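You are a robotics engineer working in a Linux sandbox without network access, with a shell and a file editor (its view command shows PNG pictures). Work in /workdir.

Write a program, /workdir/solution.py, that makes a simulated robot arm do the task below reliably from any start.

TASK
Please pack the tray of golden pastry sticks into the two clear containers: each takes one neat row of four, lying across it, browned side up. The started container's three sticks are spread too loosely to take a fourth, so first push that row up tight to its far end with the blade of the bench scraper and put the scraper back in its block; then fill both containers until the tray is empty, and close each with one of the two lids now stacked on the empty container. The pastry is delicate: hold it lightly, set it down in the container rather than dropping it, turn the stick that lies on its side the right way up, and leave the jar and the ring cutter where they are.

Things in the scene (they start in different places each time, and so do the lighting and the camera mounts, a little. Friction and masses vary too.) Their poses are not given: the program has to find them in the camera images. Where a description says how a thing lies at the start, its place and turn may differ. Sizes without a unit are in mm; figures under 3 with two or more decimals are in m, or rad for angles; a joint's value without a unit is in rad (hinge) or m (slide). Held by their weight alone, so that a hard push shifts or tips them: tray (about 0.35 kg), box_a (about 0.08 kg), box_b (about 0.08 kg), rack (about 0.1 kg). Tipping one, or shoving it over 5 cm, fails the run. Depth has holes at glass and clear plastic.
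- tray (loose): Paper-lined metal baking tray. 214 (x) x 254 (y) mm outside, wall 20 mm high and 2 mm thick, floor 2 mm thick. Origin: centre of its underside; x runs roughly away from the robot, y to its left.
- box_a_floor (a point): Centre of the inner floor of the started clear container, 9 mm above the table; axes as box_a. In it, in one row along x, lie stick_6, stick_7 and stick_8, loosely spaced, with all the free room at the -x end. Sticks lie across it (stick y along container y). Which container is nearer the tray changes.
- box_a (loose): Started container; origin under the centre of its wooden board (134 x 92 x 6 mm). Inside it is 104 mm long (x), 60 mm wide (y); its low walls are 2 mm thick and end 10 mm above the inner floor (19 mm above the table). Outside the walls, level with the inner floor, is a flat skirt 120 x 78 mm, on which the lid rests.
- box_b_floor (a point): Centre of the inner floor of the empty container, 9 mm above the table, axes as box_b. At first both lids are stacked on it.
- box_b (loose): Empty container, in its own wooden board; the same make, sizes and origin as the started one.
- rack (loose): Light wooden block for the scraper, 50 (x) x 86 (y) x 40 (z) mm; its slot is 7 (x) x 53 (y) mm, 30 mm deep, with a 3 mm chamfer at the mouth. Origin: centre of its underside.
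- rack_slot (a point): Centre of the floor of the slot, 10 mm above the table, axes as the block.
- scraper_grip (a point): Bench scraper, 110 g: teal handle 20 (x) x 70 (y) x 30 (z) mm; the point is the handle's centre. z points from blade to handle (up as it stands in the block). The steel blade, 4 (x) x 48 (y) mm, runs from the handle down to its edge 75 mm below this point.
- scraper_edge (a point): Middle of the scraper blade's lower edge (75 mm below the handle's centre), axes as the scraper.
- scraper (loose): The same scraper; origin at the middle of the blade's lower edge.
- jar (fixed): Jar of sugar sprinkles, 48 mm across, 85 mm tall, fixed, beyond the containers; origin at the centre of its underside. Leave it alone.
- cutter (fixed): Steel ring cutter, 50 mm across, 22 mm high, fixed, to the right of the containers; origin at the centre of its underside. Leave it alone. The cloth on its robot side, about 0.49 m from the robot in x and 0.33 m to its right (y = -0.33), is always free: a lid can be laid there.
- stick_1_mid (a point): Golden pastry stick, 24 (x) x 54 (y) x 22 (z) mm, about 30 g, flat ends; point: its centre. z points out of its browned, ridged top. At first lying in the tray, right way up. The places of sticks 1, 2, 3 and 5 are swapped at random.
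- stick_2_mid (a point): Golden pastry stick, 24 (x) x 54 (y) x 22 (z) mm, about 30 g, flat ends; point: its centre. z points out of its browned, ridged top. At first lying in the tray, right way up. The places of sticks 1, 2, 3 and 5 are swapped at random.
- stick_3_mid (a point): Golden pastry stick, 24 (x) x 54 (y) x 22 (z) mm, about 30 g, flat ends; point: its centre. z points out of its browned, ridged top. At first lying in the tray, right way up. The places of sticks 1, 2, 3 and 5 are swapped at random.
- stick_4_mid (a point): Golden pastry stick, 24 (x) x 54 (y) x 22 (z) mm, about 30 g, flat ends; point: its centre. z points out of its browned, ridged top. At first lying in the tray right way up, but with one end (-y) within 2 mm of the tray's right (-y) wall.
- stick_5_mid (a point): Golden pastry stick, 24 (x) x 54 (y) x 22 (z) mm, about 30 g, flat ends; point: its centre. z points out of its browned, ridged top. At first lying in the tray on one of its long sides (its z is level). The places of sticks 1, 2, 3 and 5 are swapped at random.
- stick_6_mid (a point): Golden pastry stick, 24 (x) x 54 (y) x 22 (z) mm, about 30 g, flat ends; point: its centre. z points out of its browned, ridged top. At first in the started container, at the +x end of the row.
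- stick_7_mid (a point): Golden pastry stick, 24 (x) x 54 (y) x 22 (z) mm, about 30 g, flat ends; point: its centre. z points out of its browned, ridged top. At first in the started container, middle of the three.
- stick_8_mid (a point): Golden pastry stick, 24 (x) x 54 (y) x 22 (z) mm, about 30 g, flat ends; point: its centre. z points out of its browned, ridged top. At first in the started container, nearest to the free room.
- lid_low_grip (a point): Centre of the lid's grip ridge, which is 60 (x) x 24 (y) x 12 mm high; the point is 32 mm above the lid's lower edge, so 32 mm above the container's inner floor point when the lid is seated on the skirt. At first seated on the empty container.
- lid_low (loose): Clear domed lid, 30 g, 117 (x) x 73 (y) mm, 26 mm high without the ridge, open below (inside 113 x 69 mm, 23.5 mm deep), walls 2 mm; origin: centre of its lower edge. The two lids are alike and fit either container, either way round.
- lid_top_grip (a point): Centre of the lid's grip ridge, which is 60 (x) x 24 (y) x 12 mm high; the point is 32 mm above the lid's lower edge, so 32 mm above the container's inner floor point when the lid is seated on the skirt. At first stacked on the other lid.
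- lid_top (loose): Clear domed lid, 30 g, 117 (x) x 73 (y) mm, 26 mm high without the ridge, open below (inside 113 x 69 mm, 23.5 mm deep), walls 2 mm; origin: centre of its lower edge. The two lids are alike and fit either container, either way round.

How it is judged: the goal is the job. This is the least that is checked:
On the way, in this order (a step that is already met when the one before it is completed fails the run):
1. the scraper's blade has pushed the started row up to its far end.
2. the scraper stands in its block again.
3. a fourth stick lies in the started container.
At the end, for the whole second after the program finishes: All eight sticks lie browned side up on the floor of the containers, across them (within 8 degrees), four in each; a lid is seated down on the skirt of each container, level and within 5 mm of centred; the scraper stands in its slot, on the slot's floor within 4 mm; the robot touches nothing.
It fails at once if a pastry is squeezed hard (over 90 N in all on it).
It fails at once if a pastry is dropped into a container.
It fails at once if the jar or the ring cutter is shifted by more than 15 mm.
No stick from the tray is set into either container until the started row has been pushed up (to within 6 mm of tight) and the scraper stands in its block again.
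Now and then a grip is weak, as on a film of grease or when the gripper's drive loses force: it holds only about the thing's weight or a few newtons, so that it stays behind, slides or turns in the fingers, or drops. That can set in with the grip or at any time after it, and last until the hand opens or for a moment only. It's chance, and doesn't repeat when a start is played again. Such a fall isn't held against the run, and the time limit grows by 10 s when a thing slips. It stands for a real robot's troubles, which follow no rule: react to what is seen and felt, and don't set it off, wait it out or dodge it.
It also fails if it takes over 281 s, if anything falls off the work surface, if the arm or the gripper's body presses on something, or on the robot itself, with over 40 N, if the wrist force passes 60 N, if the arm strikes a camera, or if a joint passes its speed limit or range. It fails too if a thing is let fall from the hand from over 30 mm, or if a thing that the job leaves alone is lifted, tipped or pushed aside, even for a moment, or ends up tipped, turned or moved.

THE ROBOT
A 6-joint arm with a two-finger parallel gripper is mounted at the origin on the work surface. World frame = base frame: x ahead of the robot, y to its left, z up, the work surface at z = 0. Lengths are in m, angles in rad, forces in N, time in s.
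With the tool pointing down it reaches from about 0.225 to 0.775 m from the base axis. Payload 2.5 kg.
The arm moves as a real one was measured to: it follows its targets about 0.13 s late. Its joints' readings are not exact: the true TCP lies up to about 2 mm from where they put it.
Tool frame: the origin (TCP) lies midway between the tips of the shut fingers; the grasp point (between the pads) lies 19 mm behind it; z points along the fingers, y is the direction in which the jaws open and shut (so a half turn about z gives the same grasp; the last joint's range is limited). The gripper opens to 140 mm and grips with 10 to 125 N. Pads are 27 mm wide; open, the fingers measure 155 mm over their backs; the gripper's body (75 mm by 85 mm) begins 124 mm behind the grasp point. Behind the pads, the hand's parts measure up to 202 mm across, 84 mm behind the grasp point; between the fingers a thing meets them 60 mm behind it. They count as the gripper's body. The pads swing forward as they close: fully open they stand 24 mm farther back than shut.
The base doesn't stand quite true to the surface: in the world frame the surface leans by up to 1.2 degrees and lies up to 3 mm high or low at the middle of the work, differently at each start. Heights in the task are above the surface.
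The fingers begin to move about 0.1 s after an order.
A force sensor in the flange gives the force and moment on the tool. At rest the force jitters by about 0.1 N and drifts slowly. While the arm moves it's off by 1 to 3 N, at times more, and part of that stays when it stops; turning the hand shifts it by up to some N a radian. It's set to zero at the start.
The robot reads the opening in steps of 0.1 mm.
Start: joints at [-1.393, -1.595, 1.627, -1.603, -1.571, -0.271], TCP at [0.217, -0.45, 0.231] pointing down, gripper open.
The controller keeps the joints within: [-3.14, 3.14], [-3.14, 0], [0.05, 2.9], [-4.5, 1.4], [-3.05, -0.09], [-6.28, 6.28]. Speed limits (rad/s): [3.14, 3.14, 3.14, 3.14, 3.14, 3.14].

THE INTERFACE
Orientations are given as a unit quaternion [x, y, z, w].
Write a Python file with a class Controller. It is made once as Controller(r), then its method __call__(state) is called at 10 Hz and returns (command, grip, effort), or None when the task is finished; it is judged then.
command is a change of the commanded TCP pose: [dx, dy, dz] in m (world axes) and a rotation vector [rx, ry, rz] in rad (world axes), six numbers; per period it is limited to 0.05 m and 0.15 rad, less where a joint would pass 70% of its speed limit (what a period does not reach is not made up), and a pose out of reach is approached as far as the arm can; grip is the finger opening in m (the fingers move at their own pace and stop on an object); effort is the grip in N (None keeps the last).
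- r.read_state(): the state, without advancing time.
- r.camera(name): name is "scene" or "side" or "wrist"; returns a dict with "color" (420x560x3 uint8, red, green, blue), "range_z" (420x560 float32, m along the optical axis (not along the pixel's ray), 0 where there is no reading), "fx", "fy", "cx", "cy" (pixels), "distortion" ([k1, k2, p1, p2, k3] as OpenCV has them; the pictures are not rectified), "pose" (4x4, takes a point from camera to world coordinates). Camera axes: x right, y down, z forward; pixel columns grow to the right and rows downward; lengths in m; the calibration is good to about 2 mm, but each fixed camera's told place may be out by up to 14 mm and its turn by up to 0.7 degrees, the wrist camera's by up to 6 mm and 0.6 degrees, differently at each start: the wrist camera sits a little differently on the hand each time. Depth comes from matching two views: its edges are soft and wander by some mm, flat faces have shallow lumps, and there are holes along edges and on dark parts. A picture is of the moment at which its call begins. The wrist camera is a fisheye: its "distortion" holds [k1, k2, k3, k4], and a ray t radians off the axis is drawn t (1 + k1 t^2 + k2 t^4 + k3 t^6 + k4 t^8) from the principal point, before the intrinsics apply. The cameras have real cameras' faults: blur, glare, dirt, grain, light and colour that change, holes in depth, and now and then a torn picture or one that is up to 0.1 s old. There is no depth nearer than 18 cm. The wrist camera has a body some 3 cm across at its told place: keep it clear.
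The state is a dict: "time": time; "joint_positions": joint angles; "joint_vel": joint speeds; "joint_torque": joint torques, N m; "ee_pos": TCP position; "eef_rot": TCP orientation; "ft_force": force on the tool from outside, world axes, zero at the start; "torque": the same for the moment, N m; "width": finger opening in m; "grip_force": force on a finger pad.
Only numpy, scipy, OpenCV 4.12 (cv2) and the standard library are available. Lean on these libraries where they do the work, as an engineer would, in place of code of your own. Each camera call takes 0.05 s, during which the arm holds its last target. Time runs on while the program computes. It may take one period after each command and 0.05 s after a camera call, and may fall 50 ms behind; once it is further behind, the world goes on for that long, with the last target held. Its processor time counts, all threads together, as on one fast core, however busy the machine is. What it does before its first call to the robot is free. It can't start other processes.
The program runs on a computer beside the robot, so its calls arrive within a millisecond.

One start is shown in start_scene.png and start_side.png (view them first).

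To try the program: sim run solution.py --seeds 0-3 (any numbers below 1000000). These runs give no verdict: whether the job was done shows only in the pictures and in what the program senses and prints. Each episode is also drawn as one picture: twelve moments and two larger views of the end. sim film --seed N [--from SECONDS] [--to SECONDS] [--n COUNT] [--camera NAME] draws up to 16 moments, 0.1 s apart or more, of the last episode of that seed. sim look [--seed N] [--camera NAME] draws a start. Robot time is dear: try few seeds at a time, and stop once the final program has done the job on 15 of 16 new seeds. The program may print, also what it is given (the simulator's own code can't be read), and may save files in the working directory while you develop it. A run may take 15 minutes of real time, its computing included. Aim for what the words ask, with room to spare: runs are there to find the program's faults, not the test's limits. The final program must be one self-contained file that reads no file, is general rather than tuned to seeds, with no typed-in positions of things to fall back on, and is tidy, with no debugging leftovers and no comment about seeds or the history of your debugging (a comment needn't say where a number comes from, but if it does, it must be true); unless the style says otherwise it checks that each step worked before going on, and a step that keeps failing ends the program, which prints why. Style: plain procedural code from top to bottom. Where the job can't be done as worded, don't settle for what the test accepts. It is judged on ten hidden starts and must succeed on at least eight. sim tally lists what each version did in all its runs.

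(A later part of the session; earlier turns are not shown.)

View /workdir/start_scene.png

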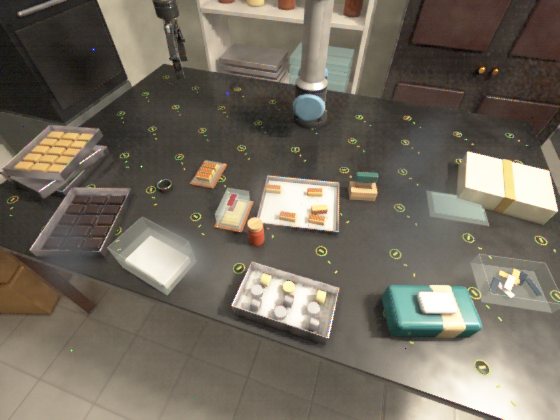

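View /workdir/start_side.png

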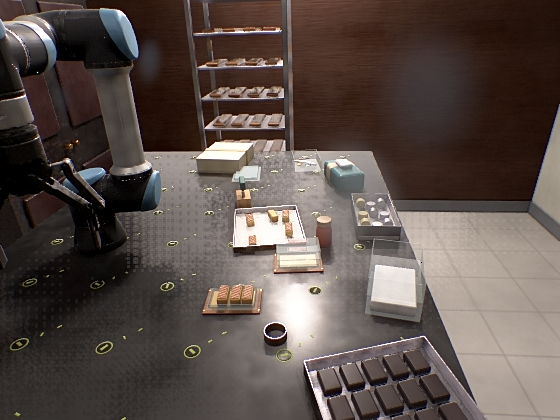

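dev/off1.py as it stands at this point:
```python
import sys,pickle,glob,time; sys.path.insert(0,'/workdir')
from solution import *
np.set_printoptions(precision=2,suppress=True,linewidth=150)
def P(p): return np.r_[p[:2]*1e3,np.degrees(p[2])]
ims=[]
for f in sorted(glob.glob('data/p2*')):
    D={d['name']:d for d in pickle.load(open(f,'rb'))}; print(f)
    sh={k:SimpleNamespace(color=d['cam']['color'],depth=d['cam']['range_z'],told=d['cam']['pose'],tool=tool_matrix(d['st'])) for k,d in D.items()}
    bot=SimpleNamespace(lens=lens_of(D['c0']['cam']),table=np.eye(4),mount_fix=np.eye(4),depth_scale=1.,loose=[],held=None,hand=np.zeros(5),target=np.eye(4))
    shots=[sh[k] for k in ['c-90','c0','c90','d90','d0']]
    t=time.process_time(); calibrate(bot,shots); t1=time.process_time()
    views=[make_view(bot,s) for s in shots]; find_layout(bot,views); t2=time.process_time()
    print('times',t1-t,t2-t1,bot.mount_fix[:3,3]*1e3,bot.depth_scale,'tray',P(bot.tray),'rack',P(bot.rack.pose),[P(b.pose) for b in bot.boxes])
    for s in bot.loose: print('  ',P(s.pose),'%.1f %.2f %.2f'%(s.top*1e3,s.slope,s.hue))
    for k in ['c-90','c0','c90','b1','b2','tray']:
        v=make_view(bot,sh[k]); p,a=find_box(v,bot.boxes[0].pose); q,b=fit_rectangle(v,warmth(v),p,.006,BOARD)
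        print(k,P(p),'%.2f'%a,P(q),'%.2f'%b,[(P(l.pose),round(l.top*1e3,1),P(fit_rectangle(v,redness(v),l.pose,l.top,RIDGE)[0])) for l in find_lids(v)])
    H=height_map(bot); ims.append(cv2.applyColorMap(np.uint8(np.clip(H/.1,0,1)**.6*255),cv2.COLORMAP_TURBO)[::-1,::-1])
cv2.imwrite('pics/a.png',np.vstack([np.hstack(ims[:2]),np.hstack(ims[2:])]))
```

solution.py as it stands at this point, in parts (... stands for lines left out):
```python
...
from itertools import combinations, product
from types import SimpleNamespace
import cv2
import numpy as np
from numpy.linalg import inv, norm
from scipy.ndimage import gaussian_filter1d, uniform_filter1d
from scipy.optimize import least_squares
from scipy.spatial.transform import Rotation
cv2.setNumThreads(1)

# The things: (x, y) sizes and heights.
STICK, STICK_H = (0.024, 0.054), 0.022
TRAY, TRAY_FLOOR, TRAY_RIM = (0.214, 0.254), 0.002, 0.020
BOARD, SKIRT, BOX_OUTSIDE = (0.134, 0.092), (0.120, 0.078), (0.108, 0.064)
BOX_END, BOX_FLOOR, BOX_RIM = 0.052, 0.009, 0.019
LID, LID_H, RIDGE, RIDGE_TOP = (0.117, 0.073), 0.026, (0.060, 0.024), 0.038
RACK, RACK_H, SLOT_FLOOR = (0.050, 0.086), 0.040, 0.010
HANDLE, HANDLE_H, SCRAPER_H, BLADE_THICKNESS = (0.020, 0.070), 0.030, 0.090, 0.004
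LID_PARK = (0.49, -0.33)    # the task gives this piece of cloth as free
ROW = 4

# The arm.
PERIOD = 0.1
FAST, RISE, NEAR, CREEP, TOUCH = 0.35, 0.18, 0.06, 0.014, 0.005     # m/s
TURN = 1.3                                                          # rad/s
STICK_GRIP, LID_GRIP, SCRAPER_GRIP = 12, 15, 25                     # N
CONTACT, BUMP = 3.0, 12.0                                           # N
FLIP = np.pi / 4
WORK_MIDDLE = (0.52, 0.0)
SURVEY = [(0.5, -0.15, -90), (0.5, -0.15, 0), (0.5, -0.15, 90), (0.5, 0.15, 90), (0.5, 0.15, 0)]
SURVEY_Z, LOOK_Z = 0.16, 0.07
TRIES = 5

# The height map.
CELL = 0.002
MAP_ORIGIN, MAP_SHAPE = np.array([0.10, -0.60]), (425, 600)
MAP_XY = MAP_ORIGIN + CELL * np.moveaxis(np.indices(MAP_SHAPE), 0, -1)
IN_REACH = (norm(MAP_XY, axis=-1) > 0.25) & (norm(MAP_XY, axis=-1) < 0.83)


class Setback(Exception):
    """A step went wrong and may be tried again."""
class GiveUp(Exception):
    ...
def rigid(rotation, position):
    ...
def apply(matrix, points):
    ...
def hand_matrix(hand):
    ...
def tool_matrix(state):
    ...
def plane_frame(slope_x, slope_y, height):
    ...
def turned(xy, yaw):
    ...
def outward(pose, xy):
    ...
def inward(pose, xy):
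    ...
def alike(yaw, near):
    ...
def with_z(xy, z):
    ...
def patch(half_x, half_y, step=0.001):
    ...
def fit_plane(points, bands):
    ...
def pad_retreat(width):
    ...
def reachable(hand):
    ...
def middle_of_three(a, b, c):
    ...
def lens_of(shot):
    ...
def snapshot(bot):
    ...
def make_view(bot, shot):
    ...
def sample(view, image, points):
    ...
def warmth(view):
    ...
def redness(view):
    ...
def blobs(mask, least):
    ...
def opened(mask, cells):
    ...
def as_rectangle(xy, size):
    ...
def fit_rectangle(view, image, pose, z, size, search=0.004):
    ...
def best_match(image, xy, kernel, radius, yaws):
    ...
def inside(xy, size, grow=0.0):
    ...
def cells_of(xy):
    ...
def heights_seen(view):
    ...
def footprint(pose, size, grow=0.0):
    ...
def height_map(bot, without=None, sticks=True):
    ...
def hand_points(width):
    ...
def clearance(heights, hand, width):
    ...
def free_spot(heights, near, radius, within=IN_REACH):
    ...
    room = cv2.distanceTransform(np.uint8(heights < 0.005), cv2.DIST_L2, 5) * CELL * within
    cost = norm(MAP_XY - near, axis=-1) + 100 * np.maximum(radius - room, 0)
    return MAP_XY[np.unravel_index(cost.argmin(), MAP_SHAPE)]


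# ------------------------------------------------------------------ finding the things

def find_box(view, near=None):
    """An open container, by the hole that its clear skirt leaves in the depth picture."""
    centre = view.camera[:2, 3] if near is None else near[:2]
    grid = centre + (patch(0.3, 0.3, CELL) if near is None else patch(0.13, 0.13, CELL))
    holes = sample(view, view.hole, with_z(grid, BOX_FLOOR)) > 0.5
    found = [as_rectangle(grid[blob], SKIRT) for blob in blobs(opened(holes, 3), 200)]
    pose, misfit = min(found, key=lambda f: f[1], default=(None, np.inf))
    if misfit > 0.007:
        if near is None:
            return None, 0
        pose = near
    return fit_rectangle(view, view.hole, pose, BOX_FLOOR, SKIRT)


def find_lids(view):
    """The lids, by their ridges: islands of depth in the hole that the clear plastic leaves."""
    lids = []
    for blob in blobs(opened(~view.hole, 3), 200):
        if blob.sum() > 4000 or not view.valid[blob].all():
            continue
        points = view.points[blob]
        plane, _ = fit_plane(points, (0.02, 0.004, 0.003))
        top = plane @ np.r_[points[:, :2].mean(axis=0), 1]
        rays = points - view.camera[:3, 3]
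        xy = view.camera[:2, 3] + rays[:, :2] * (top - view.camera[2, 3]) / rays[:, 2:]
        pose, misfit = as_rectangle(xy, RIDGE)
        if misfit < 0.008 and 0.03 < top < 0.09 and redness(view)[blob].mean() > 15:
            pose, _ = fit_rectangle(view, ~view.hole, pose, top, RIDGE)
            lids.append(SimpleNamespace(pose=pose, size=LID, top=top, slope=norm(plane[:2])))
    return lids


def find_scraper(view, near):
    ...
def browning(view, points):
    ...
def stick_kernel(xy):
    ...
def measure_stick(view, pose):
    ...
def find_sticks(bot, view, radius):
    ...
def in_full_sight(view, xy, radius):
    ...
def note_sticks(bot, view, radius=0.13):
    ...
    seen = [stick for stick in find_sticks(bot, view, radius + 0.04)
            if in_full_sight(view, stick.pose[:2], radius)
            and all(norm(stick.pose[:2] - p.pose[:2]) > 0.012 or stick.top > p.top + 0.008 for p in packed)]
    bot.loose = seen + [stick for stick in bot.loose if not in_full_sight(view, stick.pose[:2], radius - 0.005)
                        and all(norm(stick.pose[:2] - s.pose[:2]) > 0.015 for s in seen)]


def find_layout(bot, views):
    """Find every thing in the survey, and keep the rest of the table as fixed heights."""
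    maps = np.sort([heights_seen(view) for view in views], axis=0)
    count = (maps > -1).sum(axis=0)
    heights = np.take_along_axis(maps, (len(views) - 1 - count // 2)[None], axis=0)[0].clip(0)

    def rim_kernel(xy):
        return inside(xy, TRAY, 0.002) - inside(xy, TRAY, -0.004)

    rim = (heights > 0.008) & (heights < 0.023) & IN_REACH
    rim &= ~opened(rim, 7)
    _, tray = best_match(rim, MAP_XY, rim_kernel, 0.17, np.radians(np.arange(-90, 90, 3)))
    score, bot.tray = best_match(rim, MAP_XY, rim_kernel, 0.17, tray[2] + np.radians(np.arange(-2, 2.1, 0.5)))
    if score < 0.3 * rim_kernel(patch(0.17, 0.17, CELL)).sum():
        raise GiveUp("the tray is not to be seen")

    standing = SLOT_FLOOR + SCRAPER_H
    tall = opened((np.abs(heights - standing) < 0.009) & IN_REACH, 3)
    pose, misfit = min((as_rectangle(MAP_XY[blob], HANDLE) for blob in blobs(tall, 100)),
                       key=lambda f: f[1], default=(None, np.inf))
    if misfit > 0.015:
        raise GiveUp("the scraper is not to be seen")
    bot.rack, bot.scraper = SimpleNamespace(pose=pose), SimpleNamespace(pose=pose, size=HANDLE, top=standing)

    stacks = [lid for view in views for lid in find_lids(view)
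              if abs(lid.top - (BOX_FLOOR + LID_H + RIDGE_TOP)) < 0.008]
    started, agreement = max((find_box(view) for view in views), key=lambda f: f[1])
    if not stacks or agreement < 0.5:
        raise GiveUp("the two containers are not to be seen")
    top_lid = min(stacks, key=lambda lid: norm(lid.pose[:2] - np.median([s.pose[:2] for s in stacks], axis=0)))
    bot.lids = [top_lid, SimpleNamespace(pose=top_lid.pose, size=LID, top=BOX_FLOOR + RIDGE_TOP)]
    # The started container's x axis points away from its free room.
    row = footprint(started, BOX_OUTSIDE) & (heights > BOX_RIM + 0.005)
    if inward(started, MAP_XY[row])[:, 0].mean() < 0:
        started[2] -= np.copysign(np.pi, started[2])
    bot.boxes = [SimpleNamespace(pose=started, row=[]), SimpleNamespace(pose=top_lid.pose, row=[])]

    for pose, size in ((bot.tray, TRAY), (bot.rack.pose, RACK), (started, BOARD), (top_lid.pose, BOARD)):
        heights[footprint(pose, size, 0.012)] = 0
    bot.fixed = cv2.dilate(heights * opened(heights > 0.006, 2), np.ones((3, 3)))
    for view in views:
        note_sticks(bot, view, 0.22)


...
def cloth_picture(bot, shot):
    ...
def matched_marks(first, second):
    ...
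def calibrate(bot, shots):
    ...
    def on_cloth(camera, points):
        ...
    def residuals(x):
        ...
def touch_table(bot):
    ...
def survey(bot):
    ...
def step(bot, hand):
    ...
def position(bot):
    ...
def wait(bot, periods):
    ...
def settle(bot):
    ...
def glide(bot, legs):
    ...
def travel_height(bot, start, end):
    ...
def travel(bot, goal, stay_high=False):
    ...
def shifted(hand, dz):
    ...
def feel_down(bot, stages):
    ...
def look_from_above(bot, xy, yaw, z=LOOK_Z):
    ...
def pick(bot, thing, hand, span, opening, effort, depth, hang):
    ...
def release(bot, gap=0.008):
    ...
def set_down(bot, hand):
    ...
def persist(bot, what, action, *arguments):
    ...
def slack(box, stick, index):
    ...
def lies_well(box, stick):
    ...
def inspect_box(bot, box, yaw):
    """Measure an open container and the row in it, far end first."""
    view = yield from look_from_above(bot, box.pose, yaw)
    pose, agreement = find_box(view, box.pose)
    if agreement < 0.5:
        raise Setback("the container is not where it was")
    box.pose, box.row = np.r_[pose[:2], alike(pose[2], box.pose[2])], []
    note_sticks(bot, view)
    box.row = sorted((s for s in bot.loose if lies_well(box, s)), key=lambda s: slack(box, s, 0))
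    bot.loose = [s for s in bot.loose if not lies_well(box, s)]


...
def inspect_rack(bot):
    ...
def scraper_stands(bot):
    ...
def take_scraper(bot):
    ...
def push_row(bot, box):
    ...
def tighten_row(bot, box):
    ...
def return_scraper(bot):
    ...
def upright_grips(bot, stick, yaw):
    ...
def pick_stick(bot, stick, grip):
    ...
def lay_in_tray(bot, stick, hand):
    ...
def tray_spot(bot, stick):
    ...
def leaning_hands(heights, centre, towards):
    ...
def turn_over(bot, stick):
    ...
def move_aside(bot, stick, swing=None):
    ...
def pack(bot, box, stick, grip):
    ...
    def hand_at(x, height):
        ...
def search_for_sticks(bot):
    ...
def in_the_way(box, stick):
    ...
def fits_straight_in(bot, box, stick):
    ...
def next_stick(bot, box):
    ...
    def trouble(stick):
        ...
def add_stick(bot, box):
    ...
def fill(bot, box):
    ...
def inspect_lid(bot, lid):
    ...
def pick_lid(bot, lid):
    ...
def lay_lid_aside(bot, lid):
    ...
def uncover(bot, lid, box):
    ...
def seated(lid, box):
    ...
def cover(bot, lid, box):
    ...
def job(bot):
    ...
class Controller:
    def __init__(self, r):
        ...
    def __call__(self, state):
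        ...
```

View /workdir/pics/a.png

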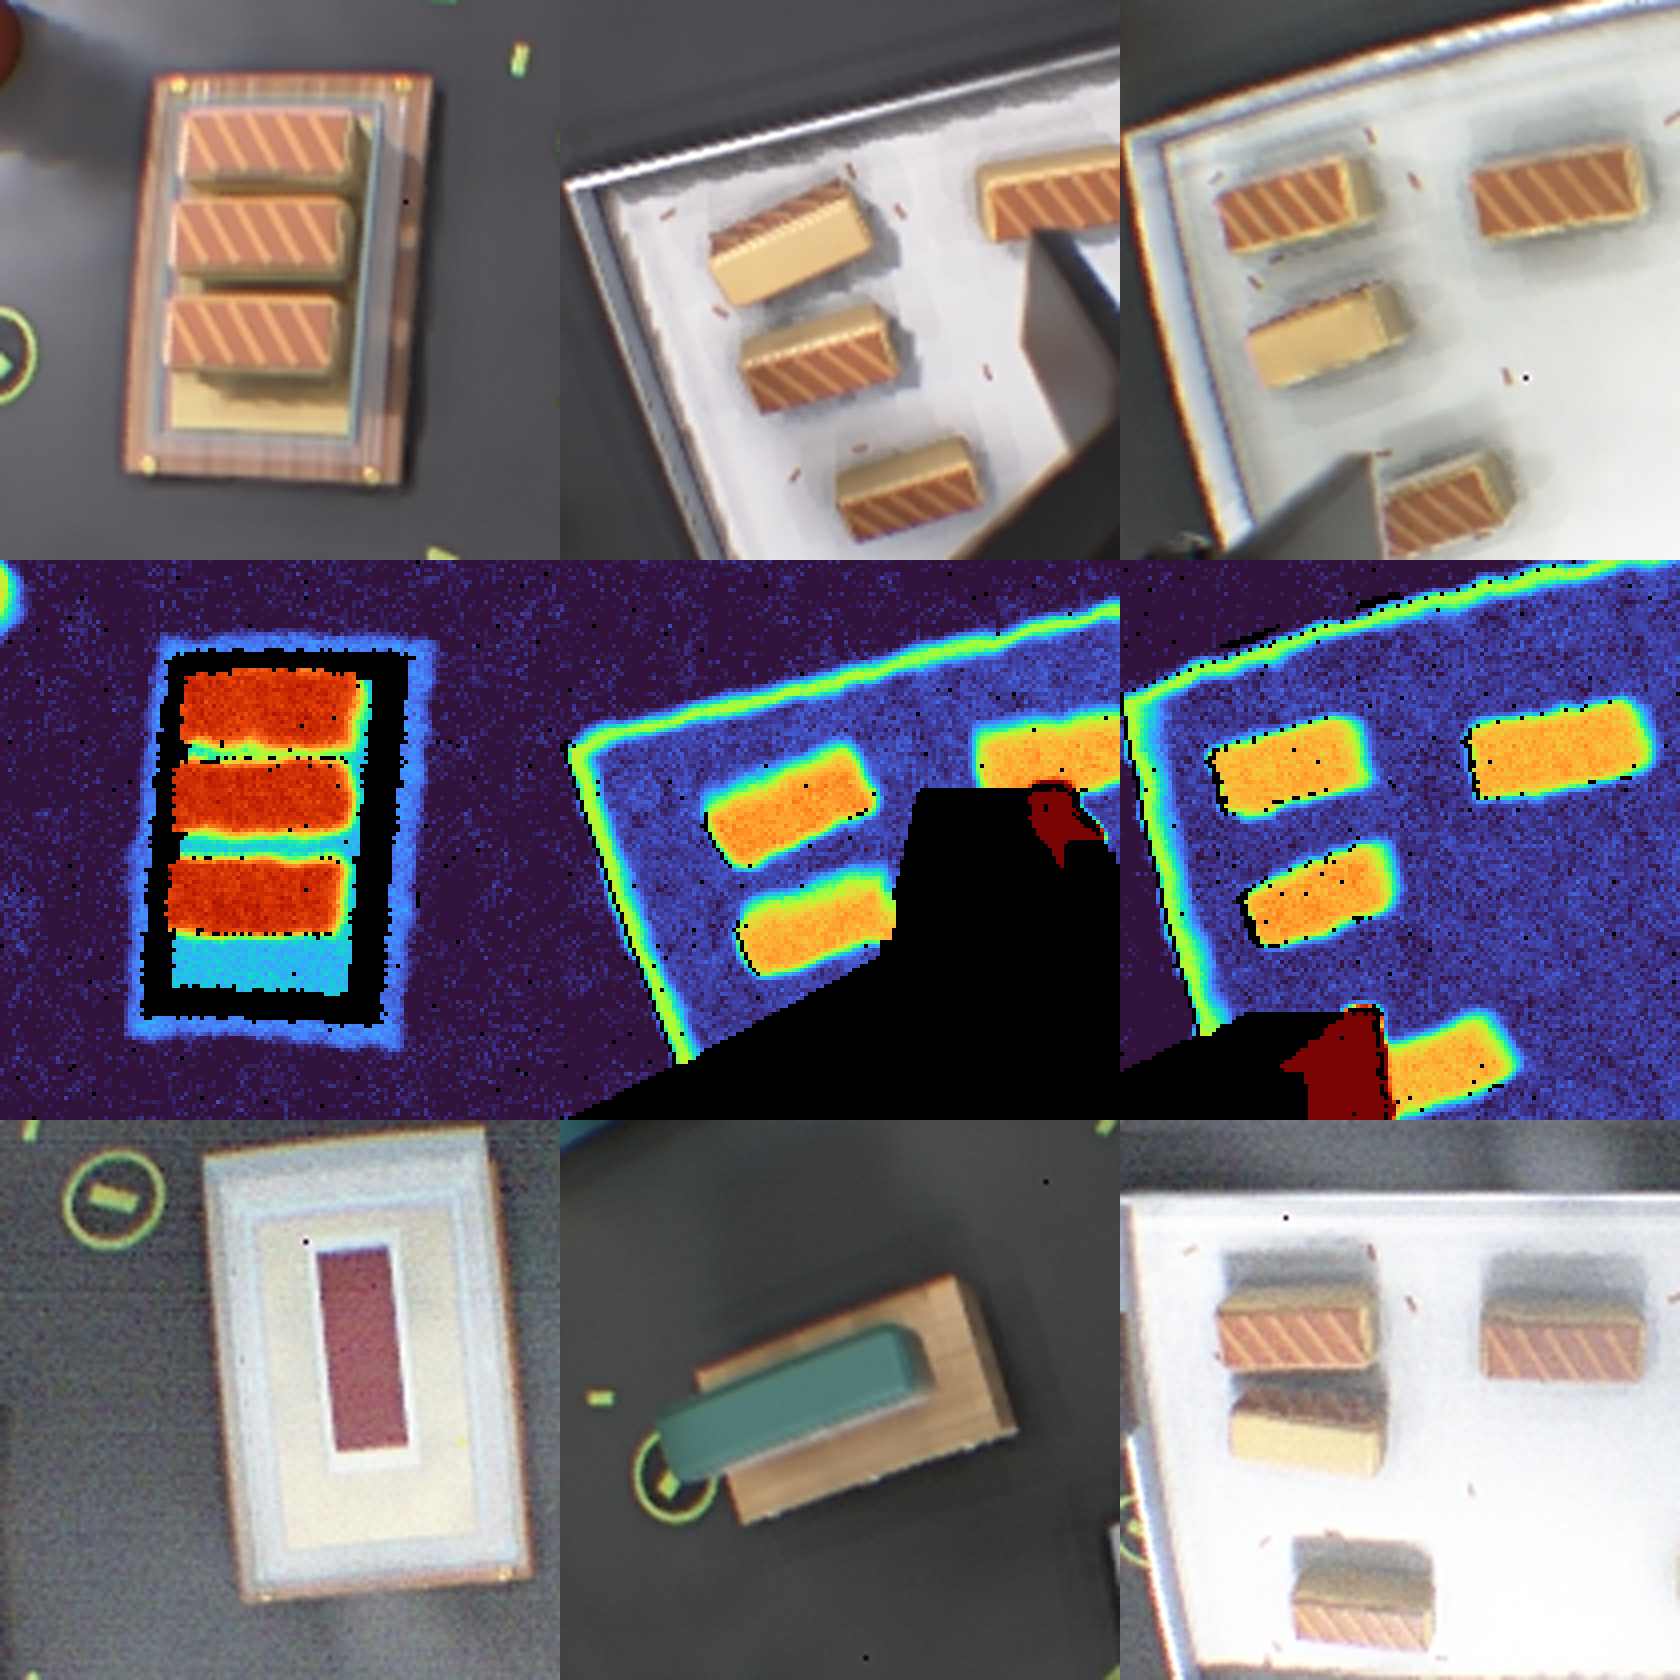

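```bash
cd /workdir; cat > dev/off0.py <<'E'
import sys,pickle,glob,time; sys.path.insert(0,'/workdir')
from solution import *
ims=[]
for f in sorted(glob.glob('data/p2*')):
    D={d['name']:d for d in pickle.load(open(f,'rb'))}; print(f)
    sh={k:SimpleNamespace(color=d['cam']['color'],depth=d['cam']['range_z'],told=d['cam']['pose'],tool=tool_matrix(d['st'])) for k,d in D.items()}
    bot=SimpleNamespace(lens=lens_of(D['c0']['cam']),table=np.eye(4),mount_fix=np.eye(4),depth_scale=1.,loose=[],held=None,hand=np.zeros(5),target=np.eye(4))
    shots=[sh[k] for k in ['c-90','c0','c90','d90','d0']]
    calibrate(bot,shots)
    views=[make_view(bot,s) for s in shots]
    maps = np.sort([heights_seen(view) for view in views], axis=0)
    count = (maps > -1).sum(axis=0)
    H = np.take_along_axis(maps, (len(views) - 1 - count // 2)[None], axis=0)[0]
    im=cv2.applyColorMap(np.uint8(np.clip(H/.11,0,1)**.6*255),cv2.COLORMAP_TURBO); im[H==-1]=0; ims.append(im[::-1,::-1])
cv2.imwrite('pics/a.png',np.vstack([np.hstack(ims[:2]),np.hstack(ims[2:])]))
E
python3 dev/off0.py
```

View /workdir/pics/a.png

```text
data/p2_1799224705567.pkl
data/p2_1799224706236.pkl
data/p2_1799224706276.pkl
data/p2_1799224706708.pkl
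```

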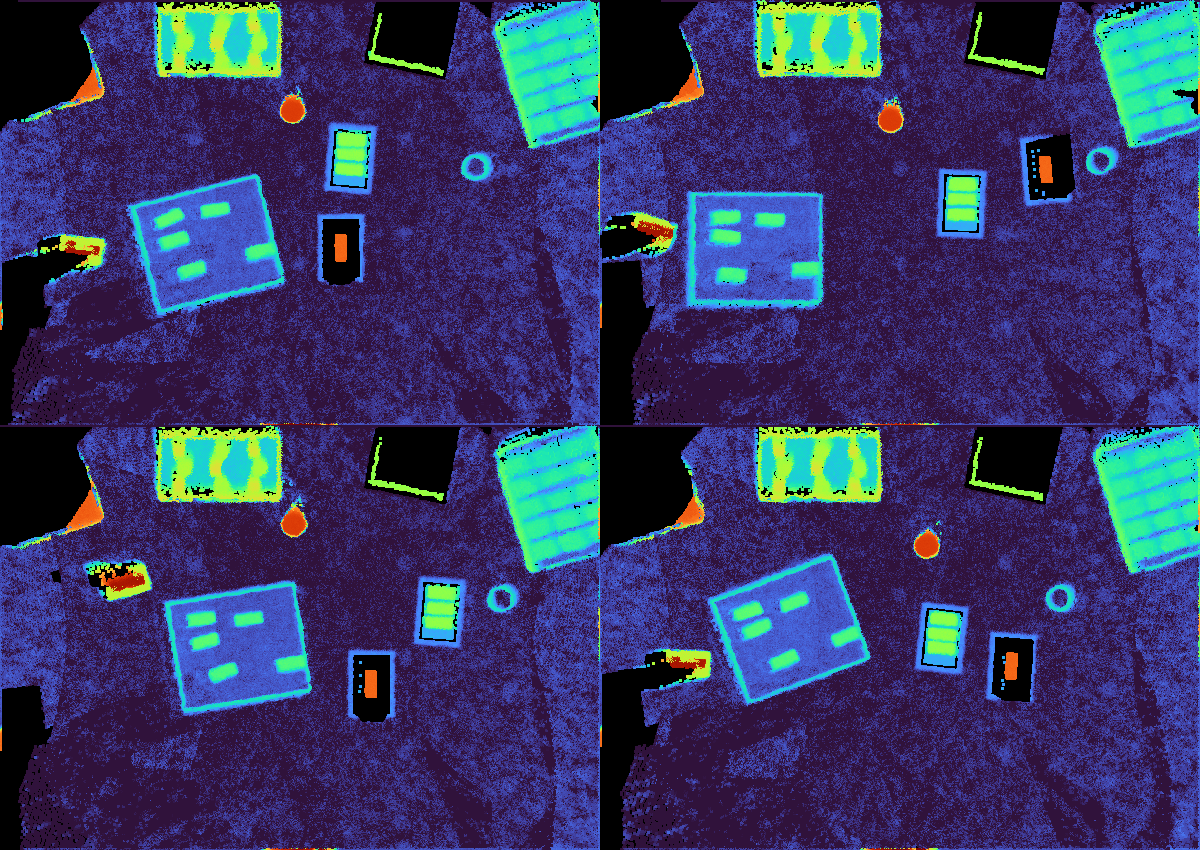

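```bash
cd /workdir; python3 - <<'E'
s=open('solution.py').read()
s=s.replace("(0.5, 0.15, 90), (0.5, 0.15, 0)]","(0.5, 0.28, 90), (0.48, 0.2, 0)]")
s=s.replace("np.array([0.10, -0.60]), (425, 600)","np.array([0.14, -0.60]), (400, 640)")
s=s.replace("tall = opened((np.abs(heights - standing) < 0.009) & IN_REACH, 3)","tall = (np.abs(heights - standing) < 0.012) & IN_REACH")
s=s.replace("for blob in blobs(tall, 100)","for blob in blobs(tall, 80)")
open('solution.py','w').write(s)
E
OPENBLAS_NUM_THREADS=1 python3 dev/off1.py
```

```text
data/p2_1799224705567.pkl
Traceback (most recent call last):
  File "/workdir/dev/off1.py", line 12, in <module>
    views=[make_view(bot,s) for s in shots]; find_layout(bot,views); t2=time.process_time()
                                             ~~~~~~~~~~~^^^^^^^^^^^
  File "/workdir/solution.py", line 475, in find_layout
    raise GiveUp("the two containers are not to be seen")
solution.GiveUp: the two containers are not to be seen
```

```bash
cd /workdir; cat >> dev/off0.py <<'E'
    
E
python3 - <<'E'
s=open('/workdir/dev/off0.py').read()
s=s.replace("    maps =","    print([[(l.pose.round(3),round(l.top,4)) for l in find_lids(v)] for v in views],[find_box(v) for v in views])\n    maps =")
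exec(s)
E
```

```text
data/p2_1799224705567.pkl
[[], [], [], [], []] [(None, 0), (array([ 0.6312385 , -0.10269616, -0.08553785]), np.float64(0.896551724137931)), (array([ 0.63139391, -0.10213603, -0.07525053]), np.float64(0.896551724137931)), (None, 0), (array([ 0.63180549, -0.10068185, -0.07429862]), np.float64(0.6379310344827587))]
data/p2_1799224706236.pkl
[[], [], [], [], []] [(array([ 0.54144955, -0.1245123 , -0.03776194]), np.float64(0.7241379310344828)), (array([ 0.54174592, -0.12462305, -0.04164798]), np.float64(0.9310344827586207)), (array([ 0.54191461, -0.12378315, -0.04227013]), np.float64(0.9482758620689655)), (None, 0), (array([ 0.54122535, -0.12254366, -0.04521168]), np.float64(0.6551724137931034))]
data/p2_1799224706276.pkl
[[], [], [], [], []] [(array([ 0.57479984, -0.2801476 , -0.07731331]), np.float64(0.9655172413793104)), (array([ 0.57522057, -0.27990166, -0.08160949]), np.float64(0.9482758620689655)), (None, 0), (None, 0), (None, 0)]
data/p2_1799224706708.pkl
[[], [], [], [], []] [(None, 0), (None, 0), (array([ 0.52275683, -0.08463415, -0.10480071]), np.float64(1.0)), (None, 0), (array([ 0.52270655, -0.08296136, -0.11065179]), np.float64(0.6551724137931034))]
```

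```bash
cd /workdir; python3 - <<'E'
import re
s=open('solution.py').read()
a=s.index("def find_box(view"); b=s.index("def find_lids")
s=s[:a]+'''def measure_box(view, pose):
    """An open container's pose, from the hole that its clear skirt leaves in the depth picture."""
    pose, _ = fit_rectangle(view, view.hole, pose, BOX_FLOOR, SKIRT, 0.015)
    return fit_rectangle(view, view.hole, pose, BOX_FLOOR, SKIRT)


'''+s[b:]
s=s.replace("pose, agreement = find_box(view, box.pose)","pose, agreement = measure_box(view, box.pose)")
s=s.replace("LID, LID_H, RIDGE, RIDGE_TOP = (0.117, 0.073), 0.026, (0.060, 0.024), 0.038","LID, LID_H, RIDGE_WIDTH, RIDGE_TOP = (0.117, 0.073), 0.026, 0.024, 0.038\nLABEL = (0.050, 0.018)      # the red patch on a lid's ridge")
s=s.replace("RIDGE[1]","RIDGE_WIDTH").replace("as_rectangle(xy, RIDGE)","as_rectangle(xy, LABEL)").replace("pose, top, RIDGE)","pose, top, LABEL)")
s=s.replace("by their ridges: islands","by their labels: islands")
s=s.replace('''    started, agreement = max((find_box(view) for view in views), key=lambda f: f[1])
''','''    _, started = best_match((heights > 0.004) & (heights < 0.035) & IN_REACH, MAP_XY, board_kernel, 0.1,
                            np.radians(np.arange(-90, 90, 5)))
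    started, agreement = max((measure_box(view, started) for view in views), key=lambda f: f[1])
''')
s=s.replace('''    def rim_kernel(xy):
        return inside(xy, TRAY, 0.002) - inside(xy, TRAY, -0.004)

''','')
s=s.replace('''def find_layout(''','''def rim_kernel(xy):
    return inside(xy, TRAY, 0.002) - inside(xy, TRAY, -0.004)


def board_kernel(xy):
    return 4 * inside(xy, BOARD, 0.001) - 3 * inside(xy, BOARD, 0.009)


def find_layout(''')
open('solution.py','w').write(s)
s=open('dev/off1.py').read()
s=s.replace("find_box","measure_box").replace("RIDGE)[0]))","LABEL)[0]))")
open('dev/off1.py','w').write(s)
E
OPENBLAS_NUM_THREADS=1 python3 dev/off1.py
```

```text
data/p2_1799224705567.pkl
times 0.5863924199999999 3.8228210780000005 [-1.64  0.15  0.04] 0.9980014329164782 tray [462. 182.  14.] rack [448.44 435.09  -1.91] [array([ 631.41, -102.11,   -4.38]), array([453.15, -82.2 ,   0.71])]
   [531.7  168.37   9.22] 24.8 0.07 0.65
   [409.89 215.8   18.24] 24.9 0.01 0.65
   [468.08 249.91  18.01] 24.8 0.03 0.65
   [513.21 259.27  24.68] 25.9 0.02 0.41
   [446.64  77.62  12.98] 23.9 0.01 0.66
   [ 611.55 -101.72   -4.19] 31.5 0.02 0.64
   [ 653.36 -121.39   85.96] 31.3 0.02 0.61
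   [655.92 -90.16  84.67] 30.7 0.01 0.62
c-90 [ 631.09 -102.8    -4.91] 0.57 [ 632.58 -102.58   -4.43] 0.88 [(array([452.73, -83.09,   0.24]), np.float64(73.3), array([452.67, -82.73,  -0.04]))]
c0 [ 631.22 -102.74   -4.84] 0.90 [ 632.76 -101.92   -4.71] 1.00 []
c90 [ 631.37 -102.12   -4.41] 0.93 [ 632.27 -101.25   -4.7 ] 1.00 [(array([453.15, -82.2 ,   0.71]), np.float64(73.2), array([453.11, -82.51,   0.35]))]
b1 [ 631.33 -102.52   -4.61] 0.97 [ 632.35 -101.98   -4.69] 1.00 [(array([453.  , -83.03,   0.47]), np.float64(73.1), array([452.6 , -82.82,   0.68]))]
b2 [ 631.47 -104.12   -4.77] 0.67 [ 632.17 -101.25   -4.66] 0.97 []
tray [ 631.13 -101.73   -4.83] 0.91 [ 632.48 -102.42   -4.92] 1.00 []
data/p2_1799224706236.pkl
times 0.5774359259999997 3.735896885 [-2.91 -0.43 -0.11] 1.0060772556393776 tray [454. 286.   0.] rack [488.76 488.06 -14.04] [array([ 541.95, -123.79,   -2.39]), array([ 610.29, -292.98,    5.43])]
   [400.46 332.87  -3.96] 24.9 0.01 0.65
   [412.18 188.5    1.89] 24.7 0.04 0.79
   [477.42 343.18  -6.07] 26.2 0.01 0.24
   [510.15 257.19  -1.88] 24.9 0.01 0.66
   [514.93 345.78   2.9 ] 25.1 0.02 0.64
   [ 520.24 -123.55   -3.07] 31.6 0.02 0.65
   [ 551.03 -122.41   -1.27] 31.6 0.02 0.62
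   [ 579.86 -122.45   -2.2 ] 31.6 0.05 0.63
c-90 [ 541.49 -124.54   -2.09] 0.69 [ 541.53 -124.36   -2.6 ] 0.88 [(array([ 609.66, -292.98,    4.89]), np.float64(73.4), array([ 609.46, -292.66,    5.39]))]
c0 [ 541.74 -124.62   -2.4 ] 0.93 [ 542.42 -123.87   -2.34] 0.97 [(array([ 610.29, -292.98,    5.43]), np.float64(73.4), array([ 609.82, -292.67,    4.97]))]
c90 [ 541.94 -123.82   -2.38] 0.95 [ 541.74 -123.2    -2.55] 1.00 []
b1 [ 541.67 -124.39   -2.47] 0.95 [ 541.88 -123.84   -2.49] 0.98 [(array([ 610.04, -292.66,    4.7 ]), np.float64(73.5), array([ 609.34, -292.61,    5.23]))]
b2 [ 541.54 -125.55   -2.59] 0.67 [ 542.12 -123.33   -2.45] 0.92 [(array([ 609.67, -293.25,    5.19]), np.float64(73.3), array([ 609.16, -293.18,    5.04]))]
tray [ 541.41 -123.11   -2.39] 0.84 [ 541.75 -124.52   -2.29] 1.00 [(array([ 609.62, -292.21,    5.22]), np.float64(73.5), array([ 609.54, -291.7 ,    5.64]))]
data/p2_1799224706276.pkl
times 0.48341707199999995 3.739305729 [-0.87  0.94  0.24] 0.9932332838724925 tray [504. 122.   9.] rack [634.95 345.6   15.52] [array([ 575.24, -279.94,   -4.63]), array([ 430.53, -143.15,   -0.56])]
   [517.5  186.31  15.24] 26.0 0.05 0.36
   [560.74 102.03   8.09] 25.0 0.03 0.59
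   [560.79 195.27   9.71] 24.9 0.01 0.58
   [473.65  13.89   9.48] 24.3 0.06 0.58
   [ 554.21 -276.45   -3.35] 31.7 0.01 0.43
   [ 582.4  -278.53   -5.14] 31.8 0.03 0.43
   [ 613.52 -283.95   -4.93] 31.6 0.05 0.46
c-90 [ 574.86 -280.14   -4.42] 0.95 [ 575.18 -281.24   -4.43] 1.00 [(array([ 430.53, -143.15,   -0.56]), np.float64(73.4), array([ 430.72, -143.45,   -0.59]))]
c0 [ 575.26 -279.95   -4.62] 0.95 [ 575.58 -280.65   -4.54] 1.00 []
c90 [ 573.59 -280.13   -4.6 ] 0.52 [ 575.15 -280.44   -4.35] 0.67 [(array([ 430.7 , -143.37,   -2.26]), np.float64(73.4), array([ 431.22, -143.02,   -0.33]))]
b1 [ 574.97 -279.88   -4.42] 0.97 [ 575.34 -280.67   -4.52] 1.00 [(array([ 430.48, -143.53,   -0.27]), np.float64(73.3), array([ 430.6 , -143.57,   -0.44]))]
b2 [ 574.94 -280.44   -4.57] 1.00 [ 575.   -280.2    -4.49] 0.98 []
tray [ 575.21 -277.94   -4.71] 0.55 [ 575.66 -282.05   -4.36] 0.76 [(array([ 431.38, -144.03,    4.6 ]), np.float64(73.3), array([ 431.16, -143.19,   -0.42]))]
data/p2_1799224706708.pkl
times 0.48042511000000054 3.549019316999999 [-2.64  3.58  0.87] 1.0000272487173583 tray [540. 218.  20.] rack [473.08 423.99  -4.4 ] [array([522.76, -84.62,  -5.99]), array([ 466.03, -224.76,   -3.35])]
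   [527.56 108.42  21.27] 25.0 0.03 0.66
   [541.7  282.7   23.58] 24.9 0.02 0.71
   [574.25 298.9   19.41] 26.2 0.06 0.51
   [594.38 210.07  20.8 ] 24.9 0.02 0.68
   [479.79 231.31  24.4 ] 24.9 0.02 0.66
   [503.54 -81.45  -6.33] 31.5 0.02 0.66
   [530.51 -83.16  -6.87] 31.6 0.01 0.66
   [560.56 -86.92  -5.74] 31.3 0.02 0.66
c-90 [522.15 -85.4   -6.38] 0.48 [522.6  -85.44  -6.3 ] 0.64 [(array([ 466.03, -224.76,   -3.35]), np.float64(73.4), array([ 466.35, -224.2 ,   -3.66]))]
c0 [522.8  -85.21  -6.49] 0.86 [523.25 -84.33  -6.32] 0.97 [(array([ 466.5 , -224.3 ,   -3.63]), np.float64(73.4), array([ 466.62, -224.36,   -3.93]))]
c90 [522.76 -84.63  -5.98] 1.00 [522.62 -83.67  -6.35] 1.00 []
b1 [522.74 -85.23  -6.29] 1.00 [522.9  -84.37  -6.39] 0.98 []
b2 [522.45 -86.19  -6.23] 0.55 [523.2  -83.39  -6.37] 0.73 [(array([ 466.34, -224.97,   -4.16]), np.float64(73.3), array([ 466.58, -224.87,   -3.48]))]
tray [522.29 -83.92  -6.12] 0.86 [522.95 -84.61  -6.27] 0.95 [(array([ 466.31, -223.47,   -4.  ]), np.float64(73.6), array([ 466.42, -223.18,   -3.87]))]
```

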